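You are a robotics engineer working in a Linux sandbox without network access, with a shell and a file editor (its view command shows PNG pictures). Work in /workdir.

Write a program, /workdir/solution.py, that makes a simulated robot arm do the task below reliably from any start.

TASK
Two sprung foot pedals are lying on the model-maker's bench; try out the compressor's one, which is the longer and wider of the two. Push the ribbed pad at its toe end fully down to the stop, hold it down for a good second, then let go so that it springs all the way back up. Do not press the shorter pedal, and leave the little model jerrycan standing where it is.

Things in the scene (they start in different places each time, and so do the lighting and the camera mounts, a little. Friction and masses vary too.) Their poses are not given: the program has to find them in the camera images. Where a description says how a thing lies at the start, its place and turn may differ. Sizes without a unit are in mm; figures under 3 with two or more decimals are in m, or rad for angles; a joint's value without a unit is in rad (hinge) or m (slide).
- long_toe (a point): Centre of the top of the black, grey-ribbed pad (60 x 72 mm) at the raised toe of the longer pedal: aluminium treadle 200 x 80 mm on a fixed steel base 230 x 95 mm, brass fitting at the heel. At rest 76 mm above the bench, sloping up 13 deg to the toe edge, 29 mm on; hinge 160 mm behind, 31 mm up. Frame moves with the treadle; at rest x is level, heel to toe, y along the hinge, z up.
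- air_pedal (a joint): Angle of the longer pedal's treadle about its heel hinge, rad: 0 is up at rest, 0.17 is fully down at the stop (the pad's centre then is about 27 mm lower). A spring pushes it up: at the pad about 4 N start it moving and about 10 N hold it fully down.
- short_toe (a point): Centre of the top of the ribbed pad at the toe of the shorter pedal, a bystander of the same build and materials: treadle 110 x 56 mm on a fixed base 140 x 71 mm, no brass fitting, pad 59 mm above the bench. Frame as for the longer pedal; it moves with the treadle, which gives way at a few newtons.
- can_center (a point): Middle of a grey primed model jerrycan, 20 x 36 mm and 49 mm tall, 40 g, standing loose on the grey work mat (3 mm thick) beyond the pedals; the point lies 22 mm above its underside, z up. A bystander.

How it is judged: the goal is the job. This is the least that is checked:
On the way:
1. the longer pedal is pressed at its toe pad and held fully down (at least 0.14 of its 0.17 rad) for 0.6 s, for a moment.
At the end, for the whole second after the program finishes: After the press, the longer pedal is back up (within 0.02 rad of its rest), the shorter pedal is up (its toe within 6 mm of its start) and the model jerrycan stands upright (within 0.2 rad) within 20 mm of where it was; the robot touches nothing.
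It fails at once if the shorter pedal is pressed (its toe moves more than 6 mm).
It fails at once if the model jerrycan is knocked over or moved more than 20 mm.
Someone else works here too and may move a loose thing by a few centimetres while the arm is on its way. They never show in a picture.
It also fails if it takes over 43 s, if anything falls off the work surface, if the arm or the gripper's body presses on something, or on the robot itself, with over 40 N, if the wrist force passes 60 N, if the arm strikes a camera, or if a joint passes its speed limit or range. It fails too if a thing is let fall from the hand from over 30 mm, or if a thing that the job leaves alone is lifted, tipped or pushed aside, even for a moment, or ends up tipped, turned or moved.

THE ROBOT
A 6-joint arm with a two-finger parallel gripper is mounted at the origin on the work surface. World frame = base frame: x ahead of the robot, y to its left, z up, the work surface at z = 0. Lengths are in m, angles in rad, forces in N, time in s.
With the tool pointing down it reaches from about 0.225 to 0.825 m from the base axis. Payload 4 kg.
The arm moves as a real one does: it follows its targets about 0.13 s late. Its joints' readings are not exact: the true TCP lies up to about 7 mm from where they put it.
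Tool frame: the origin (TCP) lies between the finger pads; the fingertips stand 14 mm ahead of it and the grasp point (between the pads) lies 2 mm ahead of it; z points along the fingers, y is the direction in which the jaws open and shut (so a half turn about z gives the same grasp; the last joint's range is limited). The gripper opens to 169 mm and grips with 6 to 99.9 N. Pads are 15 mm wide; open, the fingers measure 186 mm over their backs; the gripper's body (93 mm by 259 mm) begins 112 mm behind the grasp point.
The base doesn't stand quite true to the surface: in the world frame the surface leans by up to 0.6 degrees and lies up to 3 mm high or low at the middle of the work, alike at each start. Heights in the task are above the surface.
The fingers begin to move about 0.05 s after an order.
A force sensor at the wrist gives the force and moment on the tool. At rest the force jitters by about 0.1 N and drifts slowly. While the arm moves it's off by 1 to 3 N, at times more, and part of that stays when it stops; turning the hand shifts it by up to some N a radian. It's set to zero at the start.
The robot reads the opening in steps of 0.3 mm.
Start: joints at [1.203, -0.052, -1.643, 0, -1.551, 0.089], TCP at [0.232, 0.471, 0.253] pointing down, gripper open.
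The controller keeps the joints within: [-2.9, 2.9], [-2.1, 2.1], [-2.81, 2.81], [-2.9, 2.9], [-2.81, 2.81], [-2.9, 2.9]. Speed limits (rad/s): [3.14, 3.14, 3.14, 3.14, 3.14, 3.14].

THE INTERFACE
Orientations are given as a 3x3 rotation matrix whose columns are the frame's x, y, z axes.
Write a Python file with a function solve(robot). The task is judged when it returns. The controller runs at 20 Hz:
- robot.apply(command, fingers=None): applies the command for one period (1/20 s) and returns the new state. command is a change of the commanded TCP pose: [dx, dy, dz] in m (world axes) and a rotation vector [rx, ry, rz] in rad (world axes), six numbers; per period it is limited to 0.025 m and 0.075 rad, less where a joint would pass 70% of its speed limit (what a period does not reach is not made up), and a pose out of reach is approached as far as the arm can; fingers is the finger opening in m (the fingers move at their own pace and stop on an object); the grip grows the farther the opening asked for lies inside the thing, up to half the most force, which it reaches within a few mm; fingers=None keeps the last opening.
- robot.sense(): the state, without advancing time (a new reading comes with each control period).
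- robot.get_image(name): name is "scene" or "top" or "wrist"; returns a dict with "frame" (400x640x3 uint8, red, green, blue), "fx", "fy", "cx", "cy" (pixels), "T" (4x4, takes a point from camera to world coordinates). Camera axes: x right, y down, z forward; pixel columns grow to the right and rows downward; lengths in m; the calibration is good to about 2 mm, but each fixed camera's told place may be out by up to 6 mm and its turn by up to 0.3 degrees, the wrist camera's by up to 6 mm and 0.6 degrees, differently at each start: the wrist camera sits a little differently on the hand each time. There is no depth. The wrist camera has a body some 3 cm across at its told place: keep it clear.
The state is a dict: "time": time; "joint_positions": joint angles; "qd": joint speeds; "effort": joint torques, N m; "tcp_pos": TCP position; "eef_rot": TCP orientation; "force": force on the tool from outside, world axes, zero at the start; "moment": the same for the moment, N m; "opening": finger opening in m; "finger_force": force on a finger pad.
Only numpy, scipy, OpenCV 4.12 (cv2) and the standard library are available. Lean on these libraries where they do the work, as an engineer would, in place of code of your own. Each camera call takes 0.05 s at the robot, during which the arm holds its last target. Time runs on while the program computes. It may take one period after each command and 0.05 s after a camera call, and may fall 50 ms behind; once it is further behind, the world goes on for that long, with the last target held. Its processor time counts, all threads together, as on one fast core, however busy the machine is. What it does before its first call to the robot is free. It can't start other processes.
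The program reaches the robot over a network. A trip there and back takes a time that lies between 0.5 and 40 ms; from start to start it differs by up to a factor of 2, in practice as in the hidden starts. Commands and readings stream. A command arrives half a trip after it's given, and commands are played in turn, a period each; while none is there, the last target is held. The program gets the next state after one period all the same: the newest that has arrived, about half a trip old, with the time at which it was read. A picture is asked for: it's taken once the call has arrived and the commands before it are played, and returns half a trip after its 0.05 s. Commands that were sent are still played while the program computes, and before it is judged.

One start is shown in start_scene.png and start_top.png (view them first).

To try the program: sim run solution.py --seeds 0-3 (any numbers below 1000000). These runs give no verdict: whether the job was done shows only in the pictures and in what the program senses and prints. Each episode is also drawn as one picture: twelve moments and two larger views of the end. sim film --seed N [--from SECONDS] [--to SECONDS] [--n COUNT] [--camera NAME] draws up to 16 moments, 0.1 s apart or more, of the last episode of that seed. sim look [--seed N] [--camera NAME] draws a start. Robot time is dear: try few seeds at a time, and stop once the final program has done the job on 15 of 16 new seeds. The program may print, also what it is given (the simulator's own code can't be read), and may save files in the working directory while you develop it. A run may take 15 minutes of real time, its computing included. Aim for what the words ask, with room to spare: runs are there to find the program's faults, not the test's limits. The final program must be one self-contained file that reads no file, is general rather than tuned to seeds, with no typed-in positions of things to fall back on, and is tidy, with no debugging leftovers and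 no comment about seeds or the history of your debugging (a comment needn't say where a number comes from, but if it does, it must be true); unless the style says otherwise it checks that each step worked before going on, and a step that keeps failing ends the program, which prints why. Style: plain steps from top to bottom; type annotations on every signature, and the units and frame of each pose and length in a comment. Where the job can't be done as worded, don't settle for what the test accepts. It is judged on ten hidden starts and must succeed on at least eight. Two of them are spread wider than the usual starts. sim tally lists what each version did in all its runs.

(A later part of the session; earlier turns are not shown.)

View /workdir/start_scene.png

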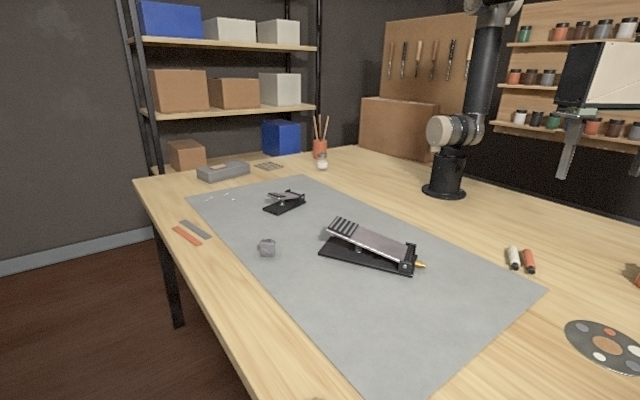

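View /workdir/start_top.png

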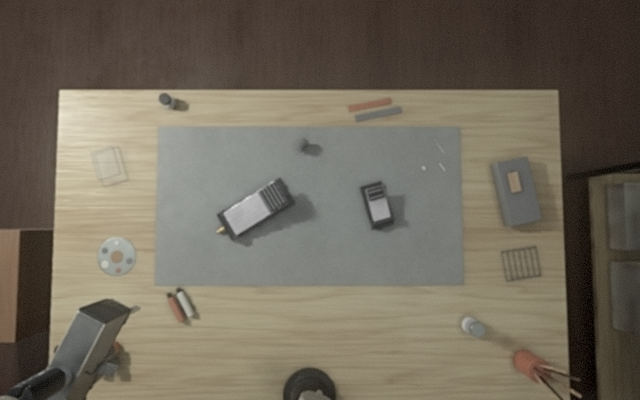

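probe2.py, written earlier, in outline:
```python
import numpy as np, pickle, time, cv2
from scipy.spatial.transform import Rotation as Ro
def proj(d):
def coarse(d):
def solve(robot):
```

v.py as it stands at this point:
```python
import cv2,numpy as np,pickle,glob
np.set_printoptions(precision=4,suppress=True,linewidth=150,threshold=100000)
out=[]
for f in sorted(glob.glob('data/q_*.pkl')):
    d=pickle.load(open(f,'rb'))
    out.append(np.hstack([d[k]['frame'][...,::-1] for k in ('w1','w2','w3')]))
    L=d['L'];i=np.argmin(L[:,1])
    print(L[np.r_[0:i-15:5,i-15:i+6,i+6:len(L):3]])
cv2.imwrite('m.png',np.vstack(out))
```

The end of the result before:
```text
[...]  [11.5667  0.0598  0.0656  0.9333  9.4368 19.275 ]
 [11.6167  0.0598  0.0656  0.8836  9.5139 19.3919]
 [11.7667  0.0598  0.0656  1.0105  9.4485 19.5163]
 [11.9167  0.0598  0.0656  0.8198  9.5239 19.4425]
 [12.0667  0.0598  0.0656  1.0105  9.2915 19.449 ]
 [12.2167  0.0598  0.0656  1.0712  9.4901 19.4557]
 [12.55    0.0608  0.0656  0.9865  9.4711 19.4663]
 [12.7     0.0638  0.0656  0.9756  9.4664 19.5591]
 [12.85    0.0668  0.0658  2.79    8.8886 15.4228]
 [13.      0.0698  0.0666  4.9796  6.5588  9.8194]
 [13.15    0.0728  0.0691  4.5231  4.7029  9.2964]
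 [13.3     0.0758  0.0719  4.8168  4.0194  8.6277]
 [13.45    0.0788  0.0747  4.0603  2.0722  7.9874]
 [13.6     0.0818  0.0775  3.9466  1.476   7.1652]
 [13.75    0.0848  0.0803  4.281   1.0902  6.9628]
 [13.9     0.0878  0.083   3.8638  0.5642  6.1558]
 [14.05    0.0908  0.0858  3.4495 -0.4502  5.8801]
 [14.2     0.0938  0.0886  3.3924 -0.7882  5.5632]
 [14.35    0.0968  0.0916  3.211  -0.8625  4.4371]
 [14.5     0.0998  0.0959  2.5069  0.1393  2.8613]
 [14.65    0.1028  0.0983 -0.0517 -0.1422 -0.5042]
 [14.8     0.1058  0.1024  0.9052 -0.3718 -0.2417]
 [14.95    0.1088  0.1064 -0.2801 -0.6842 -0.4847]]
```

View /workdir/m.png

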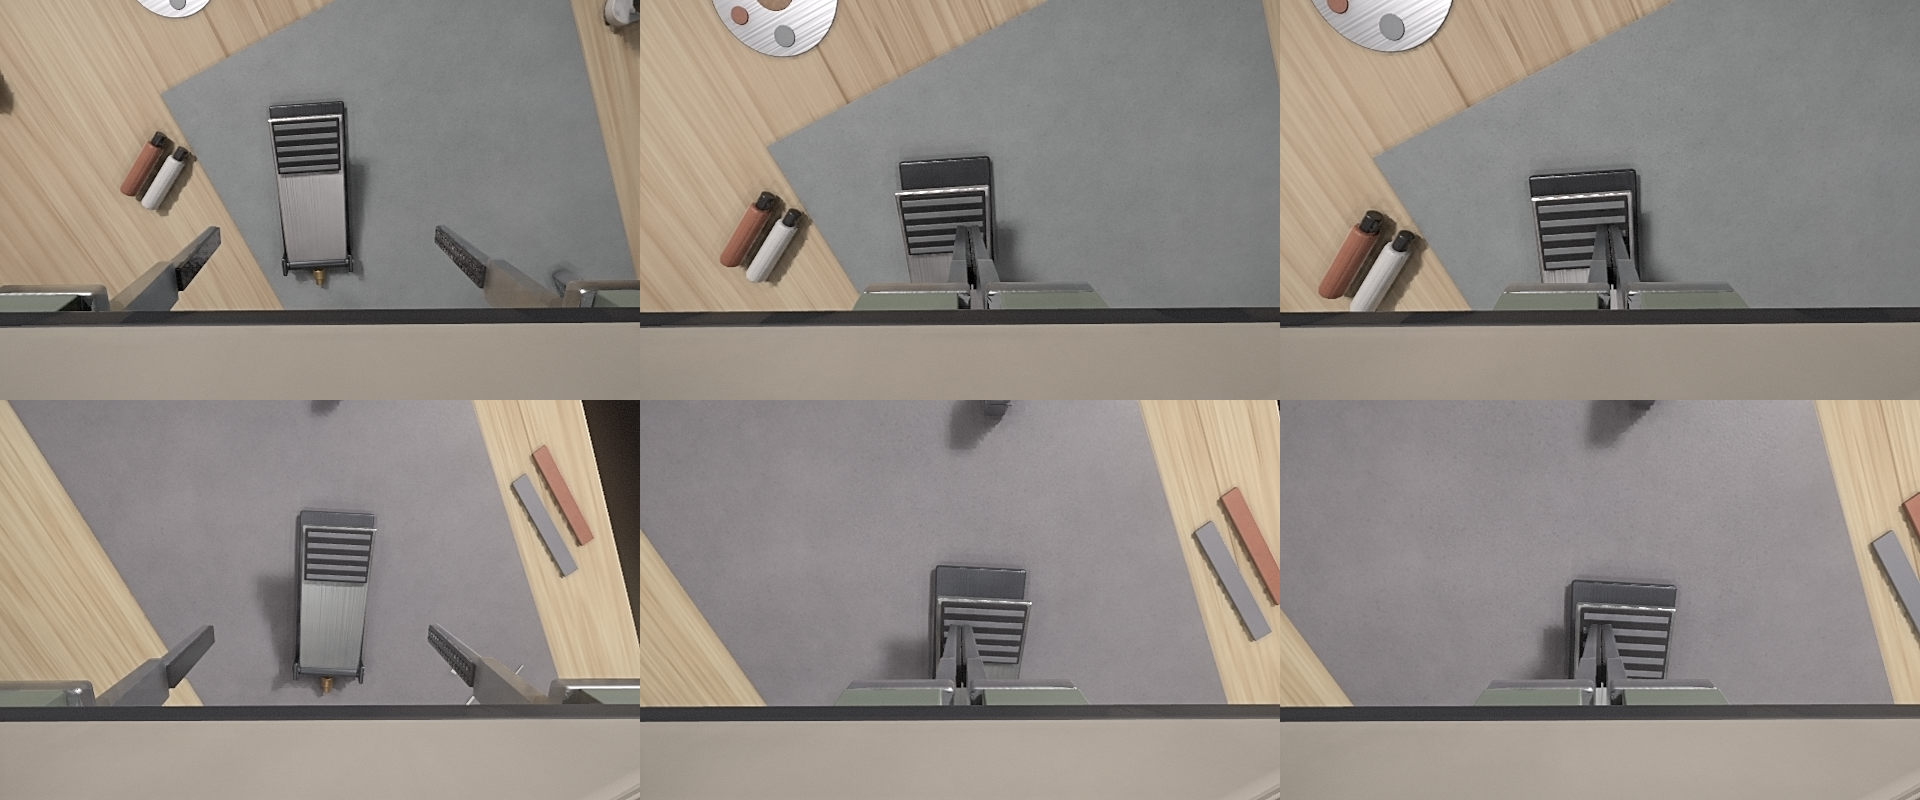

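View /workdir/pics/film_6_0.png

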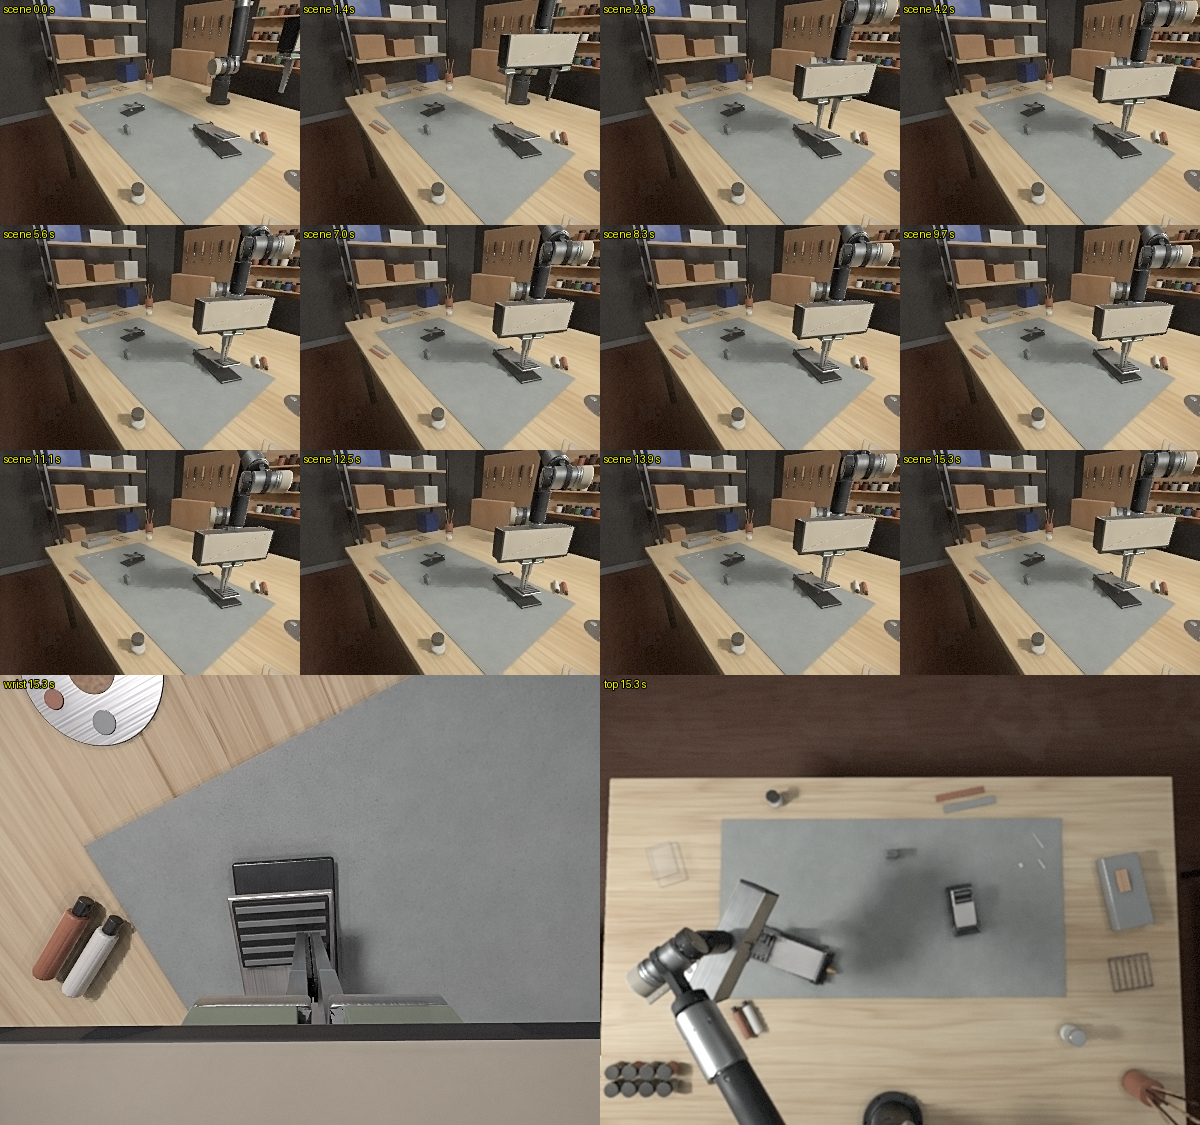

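```bash
cd /workdir; cat > v.py <<'E'
import cv2,numpy as np,pickle,glob
from probe2 import proj
out=[]
for f in sorted(glob.glob('data/q_*.pkl')):
    d=pickle.load(open(f,'rb'));x,y,a=d['c'];s=np.radians(13)
    ex=np.array([np.cos(a)*np.cos(s),np.sin(a)*np.cos(s),np.sin(s)]);ey=np.array([-np.sin(a),np.cos(a),0])
    r=.00033333
    A=np.c_[np.r_[ex*r,0],np.r_[-ey*r,0],np.r_[np.array([x,y,.076])-.24*ex+.08*ey,1]]
    out.append(np.hstack([cv2.warpPerspective(d[k]['frame'][...,::-1],proj(d[k])@A,(960,480),flags=cv2.INTER_CUBIC|cv2.WARP_INVERSE_MAP) for k in ('w1','top')]))
cv2.imwrite('m.png',np.vstack(out))
E
python3 v.py
```

View /workdir/m.png

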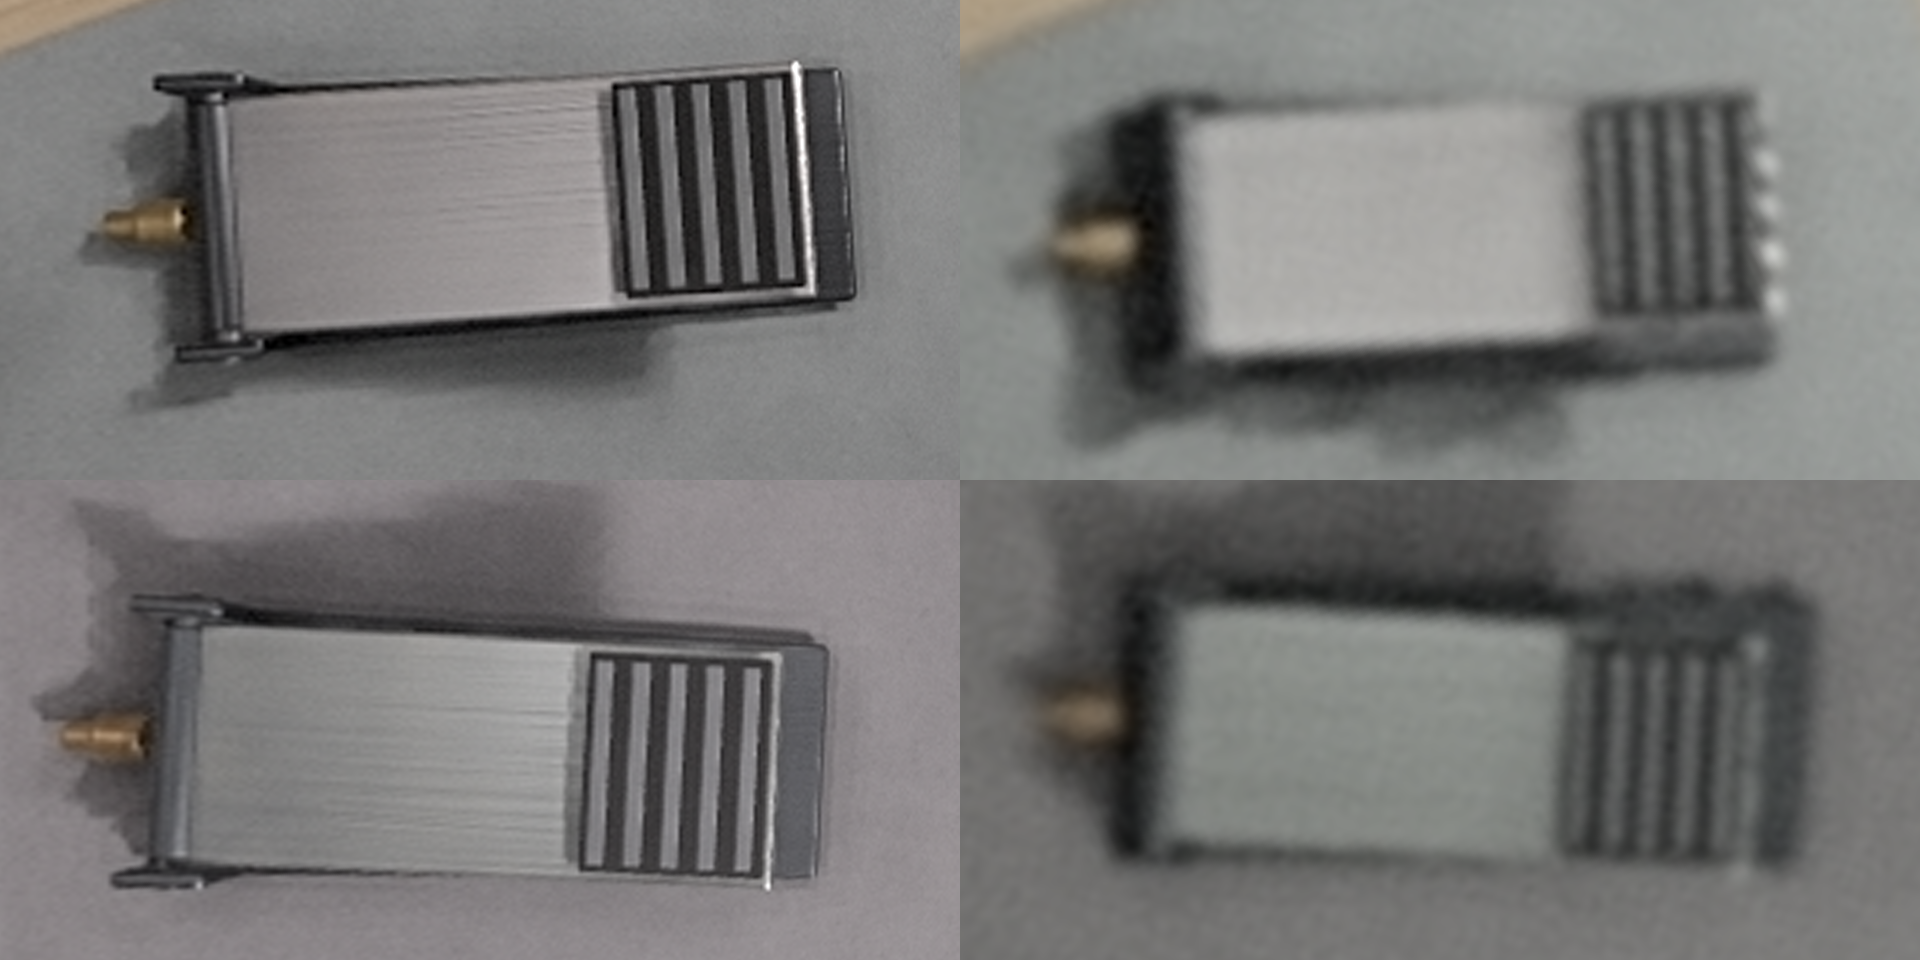

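```bash
cd /workdir; cat > solution.py <<'E'
"""Press the longer foot pedal to its stop, hold it there, and let it spring back.

The top camera proposes where the pedal lies, the wrist camera confirms and measures its ribbed
pad, and the shut fingertips press the pad under force control. The fingers only come low over
that pad, which keeps them away from the shorter pedal and the jerrycan.

Units are m, rad, N and s. World frame: the robot's base, z up from the bench.
Pad frame: origin at the centre of the pad's top, x from heel to toe, y along the hinge.
"""
from typing import Any, NamedTuple

import cv2
import numpy as np

PERIOD = 0.05  # s, one control step
UP = np.array([0.0, 0.0, 1.0])  # world frame

# The longer pedal. Rectangles are (x from, x to, half width) in m, pad frame.
PAD_HEIGHT = 0.076  # m above the bench, at rest
PAD_SLOPE = np.radians(13.0)  # rad, rising toward the toe
STROKE_DOWN = 0.027  # m, world z: how far the pad sinks from rest to the stop
STROKE_AHEAD = 0.005  # m, level, heel to toe: how far it swings forward meanwhile
BASE = (-0.190, 0.038, 0.047)
TREADLE = (-0.165, 0.032, 0.039)
PAD = (-0.030, 0.030, 0.036)
RIBS = [(x - 0.0028, x + 0.0028, 0.033) for x in 0.012 * np.arange(-2, 3)]

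# The arm.
REACH = (0.225, 0.825)  # m from the base axis, tool pointing down
FINGERTIP = 0.014  # m, tool z: from the TCP to the fingertips
FINGER_GAP = 0.002  # m, opening: shut without squeezing
LOOK_ABOVE = 0.12  # m, world z: TCP over the pad for the wrist picture
LOOK_BEHIND = 0.06  # m, along tool -x: keeps the fingers from hiding the pad
CLEARANCE = 0.022  # m, world z: fingertips over the pad before and after the press

# The press.
TOUCH_FORCE = 2.5  # N, less than the spring's preload
STOP_FORCE = 17.0  # N, well over what the spring alone can give
BUMP_FORCE = 15.0  # N, ends a move through free air
HOLD_TIME = 1.5  # s
LAST_ATTEMPT = 26.0  # s, a press begun later might not end within the time allowed


class StepFailed(Exception):
    """A step's check did not pass; the message says why."""


class Pad(NamedTuple):
    """The longer pedal's pad at rest, as seen in a picture."""

    score: float  # normalised correlation with the model, at most 1
    centre: np.ndarray  # m, world frame
    heading: float  # rad about world z, from heel to toe


def level(yaw: float) -> np.ndarray:
    """The level unit vector at yaw (rad about z), world frame."""
    return np.array([np.cos(yaw), np.sin(yaw), 0.0])


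def rectify(image: dict, grid: np.ndarray, size: tuple[int, int]) -> np.ndarray:
    """Log brightness on a plane; grid (3x3) takes (column, row, 1) to m, world frame."""
    lens = np.array([[image["fx"], 0, image["cx"]], [0, image["fy"], image["cy"]], [0, 0, 1]])
    homography = lens @ np.linalg.inv(image["T"])[:3] @ np.vstack([grid, [0, 0, 1]])
    grey = cv2.cvtColor(image["frame"], cv2.COLOR_RGB2GRAY).astype(np.float32)
    flat = cv2.warpPerspective(grey, homography, size, borderMode=cv2.BORDER_REPLICATE,
                               flags=cv2.INTER_LINEAR | cv2.WARP_INVERSE_MAP)
    return np.log(flat + 10.0)


def paint(x: np.ndarray, y: np.ndarray, layers: list[tuple[tuple, float]]) -> np.ndarray:
    """A template of (rectangle, shade) layers, sampled at x, y (m, pad frame)."""
    template = np.zeros(x.shape, np.float32)
    for (x_from, x_to, half_width), shade in layers:
        template[(x > x_from) & (x < x_to) & (np.abs(y) < half_width)] = shade
    return cv2.GaussianBlur(template, (0, 0), 0.8)


def propose_pads(image: dict) -> list[Pad]:
    """The likeliest poses of the longer pedal's pad in a top picture, best first."""
    cell = 0.004  # m per pixel
    half = 34  # pixels, half the template's side
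    ahead = 0.075  # m, pad frame x: from the pedal's middle to the pad's centre
    # Level plane at the treadle's mean height, covering the reach in front of the robot.
    grid = np.array([[cell, 0, 0.0], [0, cell, -0.8], [0, 0, 0.055]])  # m, world frame
    plan = rectify(image, grid, (250, 400))
    dy, dx = np.mgrid[-half:half + 1, -half:half + 1] * cell  # m from the middle, world axes

    matches = []
    for heading in np.radians(np.arange(-180, 180, 5)):
        cos, sin, _ = level(heading)
        template = paint(cos * dx + sin * dy - ahead, cos * dy - sin * dx,
                         [(BASE, -1.0), (TREADLE, 0.4), (PAD, -0.6)])
        scores = cv2.matchTemplate(plan, template, cv2.TM_CCOEFF_NORMED)
        _, score, _, (column, row) = cv2.minMaxLoc(scores)
        centre = grid @ [column + half, row + half, 1] + ahead * level(heading)
        centre[2] = PAD_HEIGHT
        if REACH[0] < np.hypot(*centre[:2]) < REACH[1]:
            matches.append(Pad(score, centre, heading))

    distinct: list[Pad] = []
    for match in sorted(matches, key=lambda pad: -pad.score):
        if all(np.linalg.norm(match.centre - pad.centre) > 0.05 for pad in distinct):
            distinct.append(match)
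    return distinct[:3]


def measure_pad(image: dict, guess: Pad) -> Pad:
    """The best match for the five-ribbed pad near a guess, in a wrist picture."""
    cell = 0.001  # m per pixel
    half = 90  # pixels, half the searched square's side
    y, x = np.mgrid[-38:39, -42:32] * cell  # m, pad frame
    template = paint(x, y, [(PAD, -1.0)] + [(rib, 0.0) for rib in RIBS])

    matches = []
    for heading in guess.heading + np.radians(np.arange(-20, 21)):
        along = np.cos(PAD_SLOPE) * level(heading) + np.sin(PAD_SLOPE) * UP  # world frame
        across = level(heading + np.pi / 2)  # world frame
        corner = guess.centre - half * cell * (along + across)  # m, world frame
        grid = np.column_stack([cell * along, cell * across, corner])
        view = rectify(image, grid, (2 * half, 2 * half))
        scores = cv2.matchTemplate(view, template, cv2.TM_CCOEFF_NORMED)
        _, score, _, (column, row) = cv2.minMaxLoc(scores)
        seen = grid @ [column - x[0, 0] / cell, row - y[0, 0] / cell, 1]  # m, world frame
        # Slide along the line of sight to the pad's known height.
        sight = seen - image["T"][:3, 3]
        matches.append(Pad(score, seen + sight * (PAD_HEIGHT - seen[2]) / sight[2], heading))
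    return max(matches, key=lambda pad: pad.score)


def shift(robot: Any, step: np.ndarray, turn: float = 0.0) -> dict:
    """Move the target by step (m, world axes) and turn (rad about z) for one period."""
    return robot.apply(np.r_[step, 0.0, 0.0, turn], FINGER_GAP)


def wait(robot: Any, duration: float) -> list[dict]:
    """Hold the target for duration (s); returns the states read meanwhile."""
    return [shift(robot, np.zeros(3)) for _ in range(round(duration / PERIOD))]


def tool_yaw(state: dict) -> float:
    """The direction of the tool's x axis, rad about world z."""
    return float(np.arctan2(state["eef_rot"][1, 0], state["eef_rot"][0, 0]))


def move_to(robot: Any, position: np.ndarray, yaw: float) -> None:
    """Take the TCP straight to position (m, world frame) and yaw (rad about world z)."""
    for _ in range(2):
        start = robot.sense()
        travel, turn = position - start["tcp_pos"], yaw - tool_yaw(start)
        duration = max(np.linalg.norm(travel) / 0.22, abs(turn) / 0.8, 0.6)  # s
        progress = 0.5 - 0.5 * np.cos(np.linspace(0, np.pi, round(duration / PERIOD) + 1))
        for share in np.diff(progress):
            state = shift(robot, share * travel, share * turn)
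            if np.linalg.norm(state["force"] - start["force"]) > BUMP_FORCE:
                raise StepFailed("the hand met something on its way")
        state = wait(robot, 0.4)[-1]
        if np.linalg.norm(position - state["tcp_pos"]) < 0.005:
            return
    raise StepFailed(f"the arm does not reach {np.round(position, 3)}")


def find_pad(robot: Any) -> tuple[Pad, float]:
    """The pad, confirmed from close by, and the tool's yaw for it (rad about world z)."""
    for guess in propose_pads(robot.get_image("top")):
        # Jaws along the hinge, by whichever half turn twists the last joint less.
        bearing = np.arctan2(guess.centre[1], guess.centre[0])  # rad about world z
        yaw = bearing + (guess.heading - bearing + np.pi / 2) % np.pi - np.pi / 2
        move_to(robot, guess.centre + LOOK_ABOVE * UP - LOOK_BEHIND * level(yaw), yaw)
        pad = measure_pad(robot.get_image("wrist"), guess)
        if pad.score > 0.6:
            return pad, yaw + pad.heading - guess.heading
        print(f"No five-ribbed pad near {np.round(guess.centre, 3)} (match {pad.score:.2f}).")
    raise StepFailed("the longer pedal was not found")


def contact_height(states: list[dict], free_force: float) -> float:
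    """TCP height (m, world z) at which contact ends, in states ordered from the stop upward.

    free_force is the sensor's reading (N, world z) with nothing touched.
    """
    for state in states:
        if state["force"][2] - free_force < TOUCH_FORCE:
            break
    return float(state["tcp_pos"][2])


def push_to_stop(robot: Any, stroke: np.ndarray, free_force: float) -> float:
    """Push along stroke (world axes, per m of descent) until the pedal is at its stop.

    Returns the TCP height (m, world z) at which the pad was first touched.
    """
    states = [robot.sense()]
    descent = 0.0  # m, commanded
    while (load := states[-1]["force"][2] - free_force) < STOP_FORCE:
        if descent > CLEARANCE + STROKE_DOWN + 0.018:
            raise StepFailed("no stop was felt under the fingers")
        if np.linalg.norm(states[-1]["force"]) > 2 * STOP_FORCE:
            raise StepFailed("the fingers are pushed sideways")
        # Slowing as the load grows keeps the arm's lag from driving it hard into the stop.
        speed = min(0.012, 0.0007 * (STOP_FORCE + 3.0 - load))  # m/s
        states.append(shift(robot, speed * PERIOD * stroke))
        descent += speed * PERIOD

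    touched = contact_height(states[::-1], free_force)
    sunk = touched - states[-1]["tcp_pos"][2]  # m
    if sunk < STROKE_DOWN - 0.005:
        raise StepFailed(f"the pad sank only {1000 * sunk:.0f} mm")
    print(f"Pedal at its stop, {1000 * sunk:.1f} mm down.")
    return touched


def hold_down(robot: Any, free_force: float) -> None:
    """Stay on the stop; the load (N, world z, over free_force) must not fall away."""
    loads = [state["force"][2] - free_force for state in wait(robot, HOLD_TIME)]
    if min(loads) < STOP_FORCE - 4.0:
        raise StepFailed(f"the load fell to {min(loads):.0f} N during the hold")
    print(f"Held for {HOLD_TIME} s with {min(loads):.0f} to {max(loads):.0f} N.")


def let_go(robot: Any, stroke: np.ndarray, clear_height: float) -> list[dict]:
    """Back up along stroke to clear_height (m, world z); returns the states on the way."""
    step = 0.02 * PERIOD  # m per period
    rise = clear_height + 0.005 - robot.sense()["tcp_pos"][2]  # m, with a margin for the lag
    return [shift(robot, -step * stroke) for _ in range(round(rise / step))] + wait(robot, 0.3)


def work_pedal(robot: Any, pad: Pad, yaw: float) -> None:
    """Press, hold and release the pad, the tool at yaw (rad about world z)."""
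    # The chord of the pad's arc about the hinge, so that the fingertips do not scrub.
    stroke = STROKE_AHEAD / STROKE_DOWN * level(pad.heading) - UP  # world axes, per m of descent
    hover = pad.centre + FINGERTIP * UP - CLEARANCE * stroke  # m, TCP, world frame
    move_to(robot, hover, yaw)
    if robot.sense()["opening"] > FINGER_GAP + 0.003:
        raise StepFailed("the fingers have not shut")
    free_force = float(np.mean([state["force"][2] for state in wait(robot, 0.3)]))  # N, world z

    try:
        touched = push_to_stop(robot, stroke, free_force)
        hold_down(robot, free_force)
    finally:
        rising = let_go(robot, stroke, hover[2])

    shortfall = touched - contact_height(rising, free_force)  # m
    if shortfall > 0.003:
        raise StepFailed(f"the pad stayed {1000 * shortfall:.0f} mm low")
    print(f"Pedal back up, to within {1000 * abs(shortfall):.1f} mm of where it was touched.")


def solve(robot: Any) -> None:
    """Find the longer pedal, work it once, and leave the hand clear above it."""
    try:
        pad, yaw = find_pad(robot)
        lookout = pad.centre + LOOK_ABOVE * UP - LOOK_BEHIND * level(yaw)  # m, TCP, world frame
        for retries_left in (1, 0):
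            try:
                work_pedal(robot, pad, yaw)
                break
            except StepFailed as failure:
                move_to(robot, lookout, yaw)
                pad = measure_pad(robot.get_image("wrist"), pad)
                if not retries_left or pad.score < 0.6 or robot.sense()["time"] > LAST_ATTEMPT:
                    raise
                print(f"Trying again: {failure}.")
        move_to(robot, lookout, yaw)
        print("Done.")
    except StepFailed as failure:
        print(f"Stopped: {failure}.")
E
sed -i 's/pad.score > 0.6/pad.score >= PAD_MATCH/; s/pad.score < 0.6/pad.score < PAD_MATCH/; s/^RIBS = .*/&\nPAD_MATCH = 0.6  # least correlation at which a wrist picture counts as showing this pad/' solution.py
cat > off.py <<'E'
from solution import *
import glob,pickle,time
np.set_printoptions(precision=3,suppress=True)
for f in sorted(glob.glob('data/p_*')):
    D=pickle.load(open(f,'rb'));d=D['top'];t=time.process_time();P=propose_pads(d);print([(round(p.score,2),p.centre[:2],round(np.degrees(p.heading))) for p in P],time.process_time()-t)
for i in range(1,9):
    d=dict(d,frame=cv2.imread(f'pics/look_{i}.png')[...,::-1].copy());print(i,[(round(p.score,2),p.centre[:2],round(np.degrees(p.heading))) for p in propose_pads(d)])
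for f in sorted(glob.glob('data/q_*')):
    D=pickle.load(open(f,'rb'));P=propose_pads(D['top'])
    for g in P:
        t=time.process_time();print(g,measure_pad(D['w1'],g),time.process_time()-t)
# the short pedal as a decoy
for f in sorted(glob.glob('data/p_*')):
    D=pickle.load(open(f,'rb'))
    print([round(measure_pad(D['wrist'],Pad(0,np.array([.56,.27,.076]),a)).score,2) for a in np.arange(0,6.2,.6)])
E
python3 off.py
```

```text
[(0.76, array([ 0.602, -0.191]), 10), (0.54, array([ 0.414, -0.225]), -170), (0.46, array([ 0.596, -0.247]), -15)] 0.11854728600000003
[(0.74, array([ 0.6  , -0.108]), 65), (0.61, array([ 0.511, -0.281]), -120), (0.45, array([0.271, 0.584]), 140)] 0.091254434
[(0.68, array([0.661, 0.095]), -60), (0.52, array([0.557, 0.261]), 125), (0.47, array([0.283, 0.576]), 140)] 0.08944846399999995
[(0.74, array([0.482, 0.342]), 70), (0.62, array([0.418, 0.166]), -110), (0.47, array([ 0.403, -0.619]), -85)] 0.0951223590000001
1 [(0.74, array([ 0.608, -0.12 ]), 65), (0.59, array([ 0.523, -0.289]), -120), (0.45, array([0.275, 0.556]), 140)]
2 [(0.69, array([0.665, 0.091]), -60), (0.53, array([0.567, 0.261]), 120), (0.47, array([0.299, 0.577]), 135)]
3 [(0.74, array([ 0.622, -0.211]), 10), (0.54, array([ 0.43 , -0.245]), -170), (0.47, array([ 0.616, -0.263]), -15)]
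4 [(0.69, array([0.61 , 0.099]), -60), (0.53, array([0.511, 0.269]), 120), (0.46, array([0.295, 0.556]), 140)]
5 [(0.81, array([ 0.585, -0.254]), -30), (0.63, array([ 0.415, -0.155]), 150), (0.56, array([ 0.547, -0.289]), -55)]
6 [(0.77, array([0.622, 0.05 ]), -20), (0.63, array([0.438, 0.118]), 160), (0.46, array([0.278, 0.591]), -170)]
7 [(0.79, array([ 0.577, -0.124]), -40), (0.55, array([0.427, 0.   ]), 140), (0.43, array([0.304, 0.564]), 155)]
8 [(0.68, array([0.573, 0.312]), 40), (0.53, array([0.431, 0.192]), -140), (0.44, array([0.596, 0.267]), 15)]
Pad(score=0.7389558553695679, centre=array([0.482, 0.342, 0.076]), heading=np.float64(1.2217304763960306)) Pad(score=0.9097129106521606, centre=array([0.474, 0.344, 0.076]), heading=np.float64(1.2042771838760873)) 0.05952959800000013
Pad(score=0.6240819692611694, centre=array([0.418, 0.166, 0.076]), heading=np.float64(-1.9198621771937625)) Pad(score=0.30639585852622986, centre=array([0.459, 0.13 , 0.076]), heading=np.float64(-1.9722220547535925)) 0.05796642299999988
Pad(score=0.47160065174102783, centre=array([ 0.403, -0.619,  0.076]), heading=np.float64(-1.4835298641951802)) Pad(score=0.11175613105297089, centre=array([ 0.472, -0.69 ,  0.076]), heading=np.float64(-1.1344640137963142)) 0.05899589099999991
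Pad(score=0.7381547689437866, centre=array([ 0.6  , -0.108,  0.076]), heading=np.float64(1.1344640137963142)) Pad(score=0.8282224535942078, centre=array([ 0.606, -0.127,  0.076]), heading=np.float64(1.0995574287564276)) 0.059811160999999835
Pad(score=0.6057747602462769, centre=array([ 0.511, -0.281,  0.076]), heading=np.float64(-2.0943951023931953)) Pad(score=0.285713791847229, centre=array([ 0.547, -0.254,  0.076]), heading=np.float64(-1.9722220547535922)) 0.0581806760000001
Pad(score=0.45230036973953247, centre=array([0.271, 0.584, 0.076]), heading=np.float64(2.443460952792061)) Pad(score=0.0, centre=array([0.347, 0.549, 0.076]), heading=np.float64(2.0943951023931953)) 0.058126998000000096
[0.3, 0.27, 0.25, 0.18, 0.16, 0.18, 0.22, 0.41, 0.33, 0.3, 0.3]
[0.28, 0.26, 0.27, 0.25, 0.26, 0.39, 0.28, 0.28, 0.27, 0.19, 0.28]
[0.31, 0.35, 0.4, 0.45, 0.45, 0.24, 0.28, 0.27, 0.37, 0.45, 0.32]
[0.28, 0.28, 0.33, 0.22, 0.12, 0.17, 0.2, 0.31, 0.31, 0.26, 0.28]
```

```bash
cd /workdir; sim run solution.py --seeds 2-5
```

```text
seed 2: ran (16.62 s)
  peaks (forces smoothed over 0.04 s; joint_speed as a share of its limit): {'wrist_N': 18.35, 'joint_speed': 0.24}
  printed:
    Pedal at its stop, 28.6 mm down.
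    Held for 1.5 s with 17 to 18 N.
    Pedal back up, to within 0.4 mm of where it was touched.
    Done.
seed 3: ran (17.18 s)
  peaks (forces smoothed over 0.04 s; joint_speed as a share of its limit): {'wrist_N': 18.68, 'joint_speed': 0.27}
  printed:
    Pedal at its stop, 29.6 mm down.
    Held for 1.5 s with 18 to 18 N.
    Pedal back up, to within 0.1 mm of where it was touched.
    Done.
seed 4: ran (16.68 s)
  peaks (forces smoothed over 0.04 s; joint_speed as a share of its limit): {'wrist_N': 18.42, 'joint_speed': 0.25}
  printed:
    Pedal at its stop, 29.7 mm down.
    Held for 1.5 s with 18 to 18 N.
    Pedal back up, to within 0.2 mm of where it was touched.
    Done.
seed 5: ran (17.07 s)
  peaks (forces smoothed over 0.04 s; joint_speed as a share of its limit): {'wrist_N': 18.74, 'joint_speed': 0.28}
  printed:
    Pedal at its stop, 30.1 mm down.
    Held for 1.5 s with 18 to 19 N.
    Pedal back up, to within 0.2 mm of where it was touched.
    Done.
seed 2 drawn, picture: /workdir/pics/film_10_2.png
seed 3 drawn, picture: /workdir/pics/film_10_3.png
seed 4 drawn, picture: /workdir/pics/film_10_4.png
seed 5 drawn, picture: /workdir/pics/film_10_5.png
4 run
```

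```bash
cd /workdir; sim film --seed 3 --from 4 --to 16 --n 12 --camera wrist;  sim film --seed 5 --from 6 --to 16 --n 6 --camera scene
```

View /workdir/pics/film_10_2.png

```text
picture: /workdir/pics/part_0_3.png
picture: /workdir/pics/part_1_5.png
```

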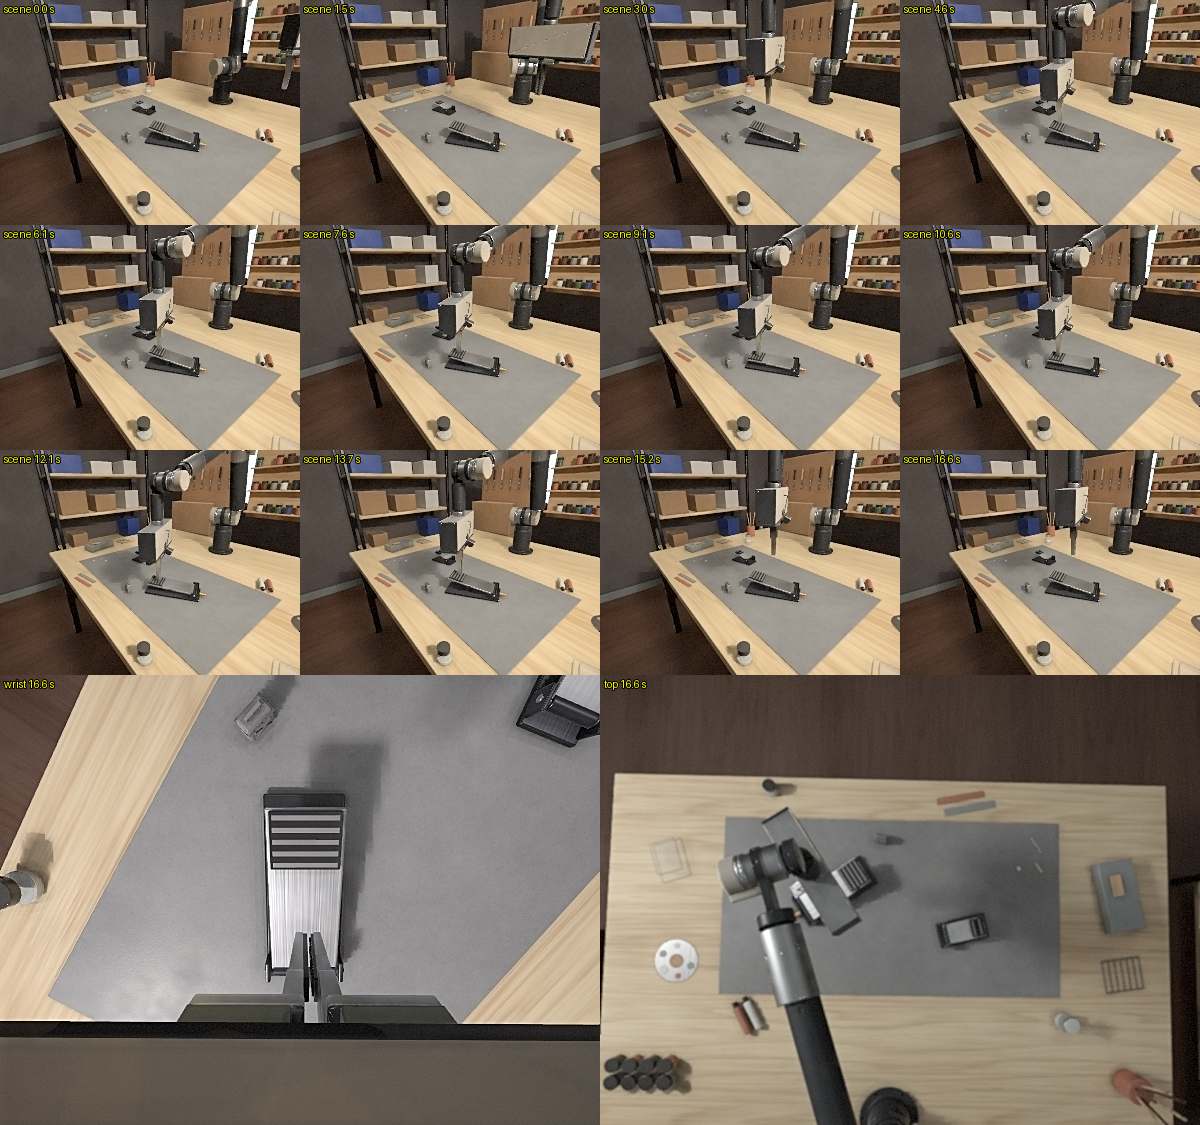

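View /workdir/pics/part_0_3.png

View /workdir/pics/part_1_5.png

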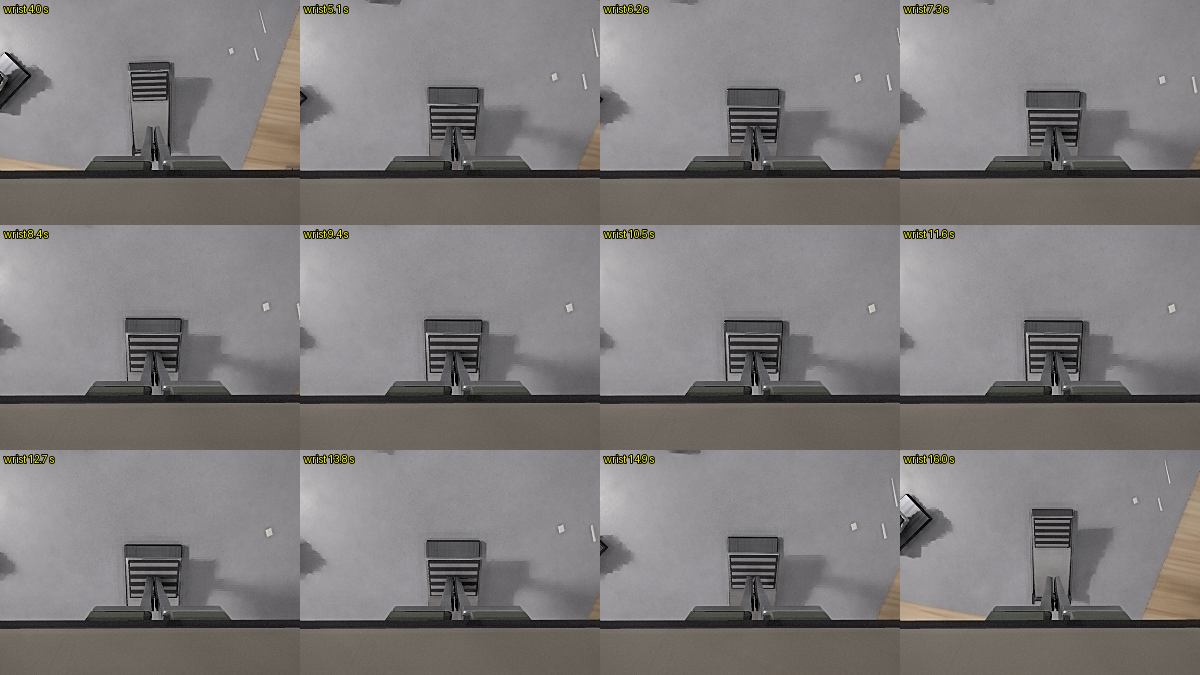

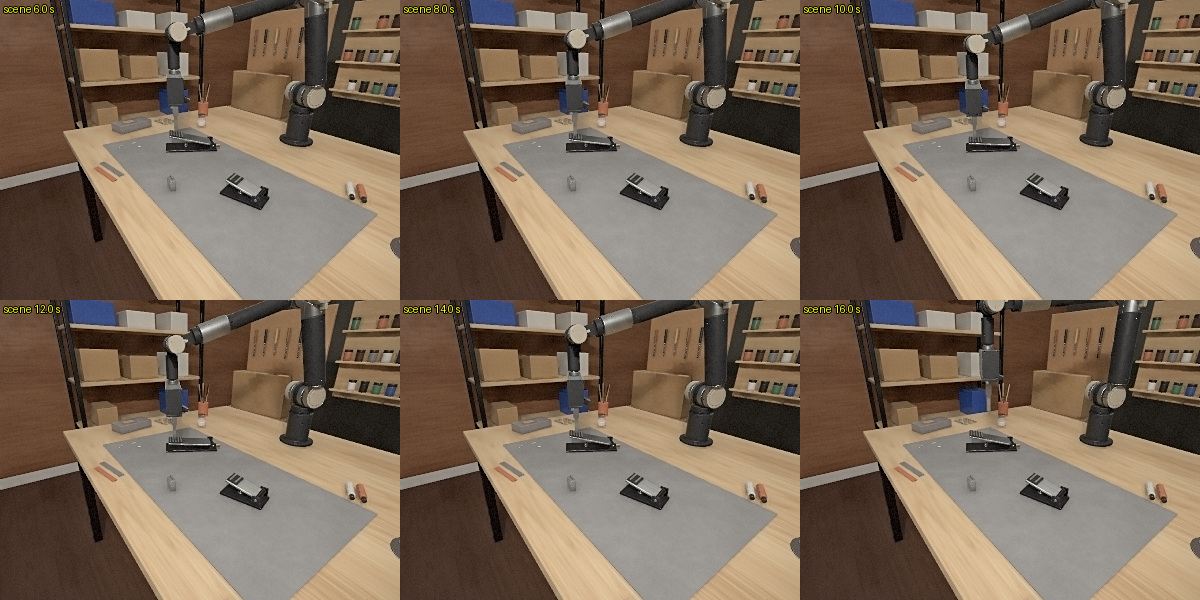

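```bash
cd /workdir; sim run solution.py --seeds 100-107 | grep -v printed
```

```text
seed 100: ran (16.83 s)
  peaks (forces smoothed over 0.04 s; joint_speed as a share of its limit): {'wrist_N': 18.9, 'joint_speed': 0.25}
    Pedal at its stop, 28.6 mm down.
    Held for 1.5 s with 18 to 19 N.
    Pedal back up, to within 0.4 mm of where it was touched.
    Done.
seed 101: ran (17.33 s)
  peaks (forces smoothed over 0.04 s; joint_speed as a share of its limit): {'wrist_N': 18.37, 'joint_speed': 0.25}
    Pedal at its stop, 28.7 mm down.
    Held for 1.5 s with 18 to 18 N.
    Pedal back up, to within 0.1 mm of where it was touched.
    Done.
seed 102: ran (16.07 s)
  peaks (forces smoothed over 0.04 s; joint_speed as a share of its limit): {'wrist_N': 18.94, 'joint_speed': 0.23}
    Pedal at its stop, 30.2 mm down.
    Held for 1.5 s with 18 to 19 N.
    Pedal back up, to within 0.3 mm of where it was touched.
    Done.
seed 103: ran (17.57 s)
  peaks (forces smoothed over 0.04 s; joint_speed as a share of its limit): {'wrist_N': 18.83, 'joint_speed': 0.27}
    Pedal at its stop, 29.0 mm down.
    Held for 1.5 s with 18 to 19 N.
    Pedal back up, to within 0.2 mm of where it was touched.
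    Done.
seed 104: ran (16.52 s)
  peaks (forces smoothed over 0.04 s; joint_speed as a share of its limit): {'wrist_N': 18.85, 'joint_speed': 0.22}
    Pedal at its stop, 28.7 mm down.
    Held for 1.5 s with 18 to 19 N.
    Pedal back up, to within 0.5 mm of where it was touched.
    Done.
seed 105: ran (15.52 s)
  peaks (forces smoothed over 0.04 s; joint_speed as a share of its limit): {'wrist_N': 18.9, 'joint_speed': 0.21}
    Pedal at its stop, 29.7 mm down.
    Held for 1.5 s with 18 to 18 N.
    Pedal back up, to within 0.2 mm of where it was touched.
    Done.
seed 106: ran (17.61 s)
  peaks (forces smoothed over 0.04 s; joint_speed as a share of its limit): {'wrist_N': 18.71, 'joint_speed': 0.3}
    Pedal at its stop, 29.5 mm down.
    Held for 1.5 s with 18 to 18 N.
    Pedal back up, to within 0.3 mm of where it was touched.
    Done.
seed 107: ran (15.68 s)
  peaks (forces smoothed over 0.04 s; joint_speed as a share of its limit): {'wrist_N': 18.96, 'joint_speed': 0.22}
    Pedal at its stop, 30.1 mm down.
    Held for 1.5 s with 18 to 19 N.
    Pedal back up, to within 0.0 mm of where it was touched.
    Done.
seed 100 drawn, picture: /workdir/pics/film_18_100.png
seed 101 drawn, picture: /workdir/pics/film_18_101.png
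seed 102 drawn, picture: /workdir/pics/film_18_102.png
seed 103 drawn, picture: /workdir/pics/film_18_103.png
seed 104 drawn, picture: /workdir/pics/film_18_104.png
seed 105 drawn, picture: /workdir/pics/film_18_105.png
seed 106 drawn, picture: /workdir/pics/film_18_106.png
seed 107 drawn, picture: /workdir/pics/film_18_107.png
8 run
```

```bash
cd /workdir; sim run solution.py --seeds 108-115 | grep -v -e printed -e drawn; python3 -c "
import cv2,numpy as np,glob
t=[]
for s in range(100,116):
    i=cv2.imread(glob.glob(f'pics/film_*_{s}.png')[0])
    t.append(np.hstack([i[0:225,0:300],i[450:675,0:300],i[450:675,900:1200]])[60:])
cv2.imwrite('m.png',np.vstack([np.hstack(t[k:k+2]) for k in range(0,16,2)]))"; sim tally
```

View /workdir/m.png

```text
seed 108: ran (16.22 s)
  peaks (forces smoothed over 0.04 s; joint_speed as a share of its limit): {'wrist_N': 18.71, 'joint_speed': 0.2}
    Pedal at its stop, 28.9 mm down.
    Held for 1.5 s with 18 to 18 N.
    Pedal back up, to within 0.2 mm of where it was touched.
    Done.
seed 109: ran (17.44 s)
  peaks (forces smoothed over 0.04 s; joint_speed as a share of its limit): {'wrist_N': 18.51, 'joint_speed': 0.29}
    Pedal at its stop, 29.7 mm down.
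    Held for 1.5 s with 18 to 18 N.
    Pedal back up, to within 0.2 mm of where it was touched.
    Done.
seed 110: ran (16.93 s)
  peaks (forces smoothed over 0.04 s; joint_speed as a share of its limit): {'wrist_N': 18.66, 'joint_speed': 0.26}
    Pedal at its stop, 29.2 mm down.
    Held for 1.5 s with 18 to 18 N.
    Pedal back up, to within 0.0 mm of where it was touched.
    Done.
seed 111: ran (16.39 s)
  peaks (forces smoothed over 0.04 s; joint_speed as a share of its limit): {'wrist_N': 18.25, 'joint_speed': 0.21}
    Pedal at its stop, 29.1 mm down.
    Held for 1.5 s with 18 to 18 N.
    Pedal back up, to within 0.3 mm of where it was touched.
    Done.
seed 112: ran (16.84 s)
  peaks (forces smoothed over 0.04 s; joint_speed as a share of its limit): {'wrist_N': 18.93, 'joint_speed': 0.28}
    Pedal at its stop, 29.6 mm down.
    Held for 1.5 s with 18 to 19 N.
    Pedal back up, to within 0.1 mm of where it was touched.
    Done.
seed 113: ran (15.97 s)
  peaks (forces smoothed over 0.04 s; joint_speed as a share of its limit): {'wrist_N': 18.74, 'joint_speed': 0.21}
    Pedal at its stop, 30.4 mm down.
    Held for 1.5 s with 18 to 18 N.
    Pedal back up, to within 0.5 mm of where it was touched.
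    Done.
seed 114: ran (17.18 s)
  peaks (forces smoothed over 0.04 s; joint_speed as a share of its limit): {'wrist_N': 19.14, 'joint_speed': 0.29}
    Pedal at its stop, 29.6 mm down.
    Held for 1.5 s with 18 to 19 N.
    Pedal back up, to within 0.2 mm of where it was touched.
    Done.
seed 115: ran (17.03 s)
  peaks (forces smoothed over 0.04 s; joint_speed as a share of its limit): {'wrist_N': 18.84, 'joint_speed': 0.23}
    Pedal at its stop, 30.2 mm down.
    Held for 1.5 s with 18 to 18 N.
    Pedal back up, to within 0.4 mm of where it was touched.
    Done.
8 run
version 1, probe.py: 4 runs, on seeds 0-3; peak wrist force 0 N, highest fall 0 mm, largest shift of a thing to be left alone 0 mm
version 2, probe2.py: 2 runs, on seeds 0-1; peak wrist force 22 N, highest fall 0 mm, largest shift of a thing to be left alone 0 mm
version 3, solution.py as it stands: 20 runs, on seeds 2-5,100-115; peak wrist force 19 N, highest fall 0 mm, largest shift of a thing to be left alone 0 mm
```

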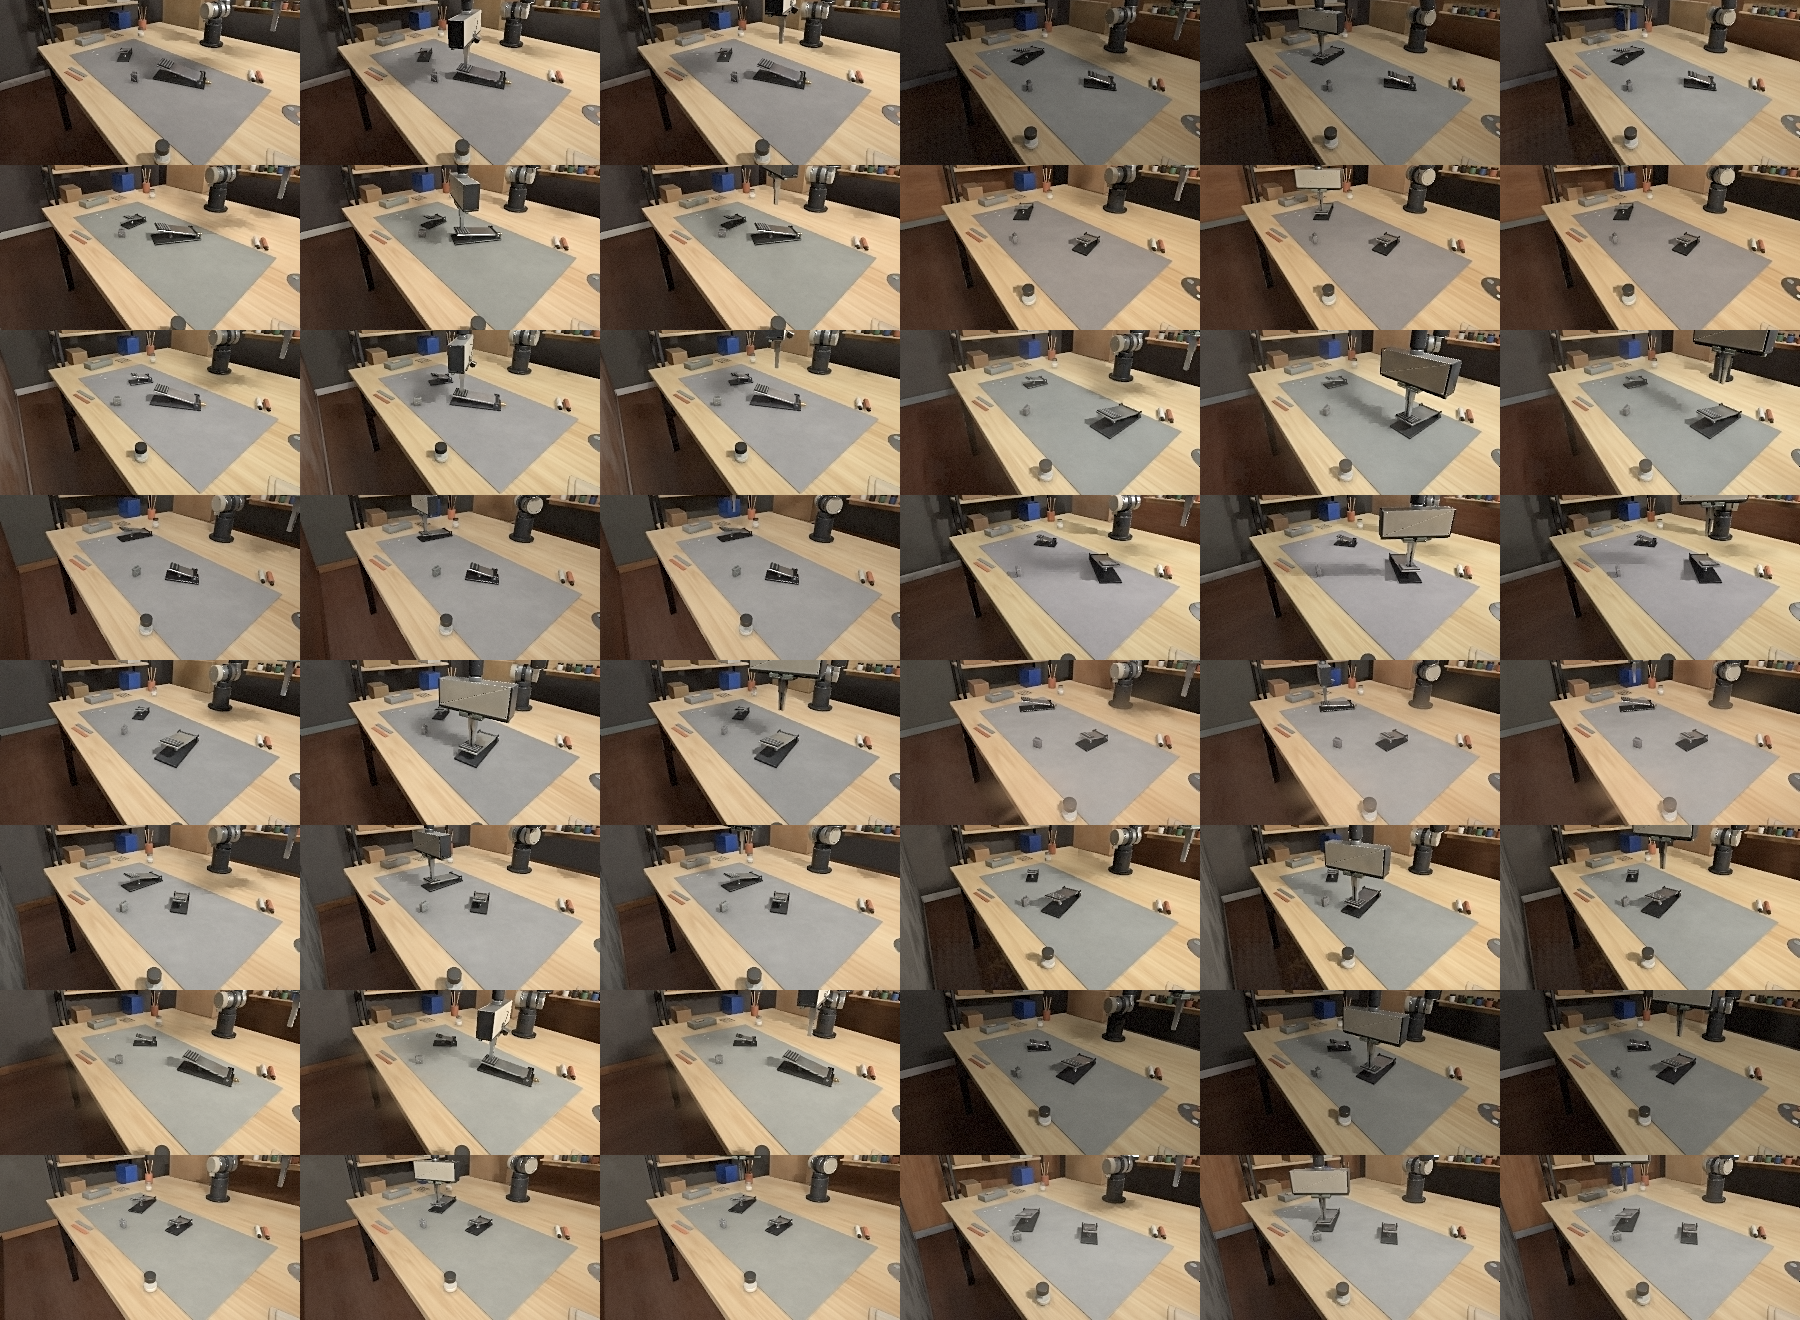

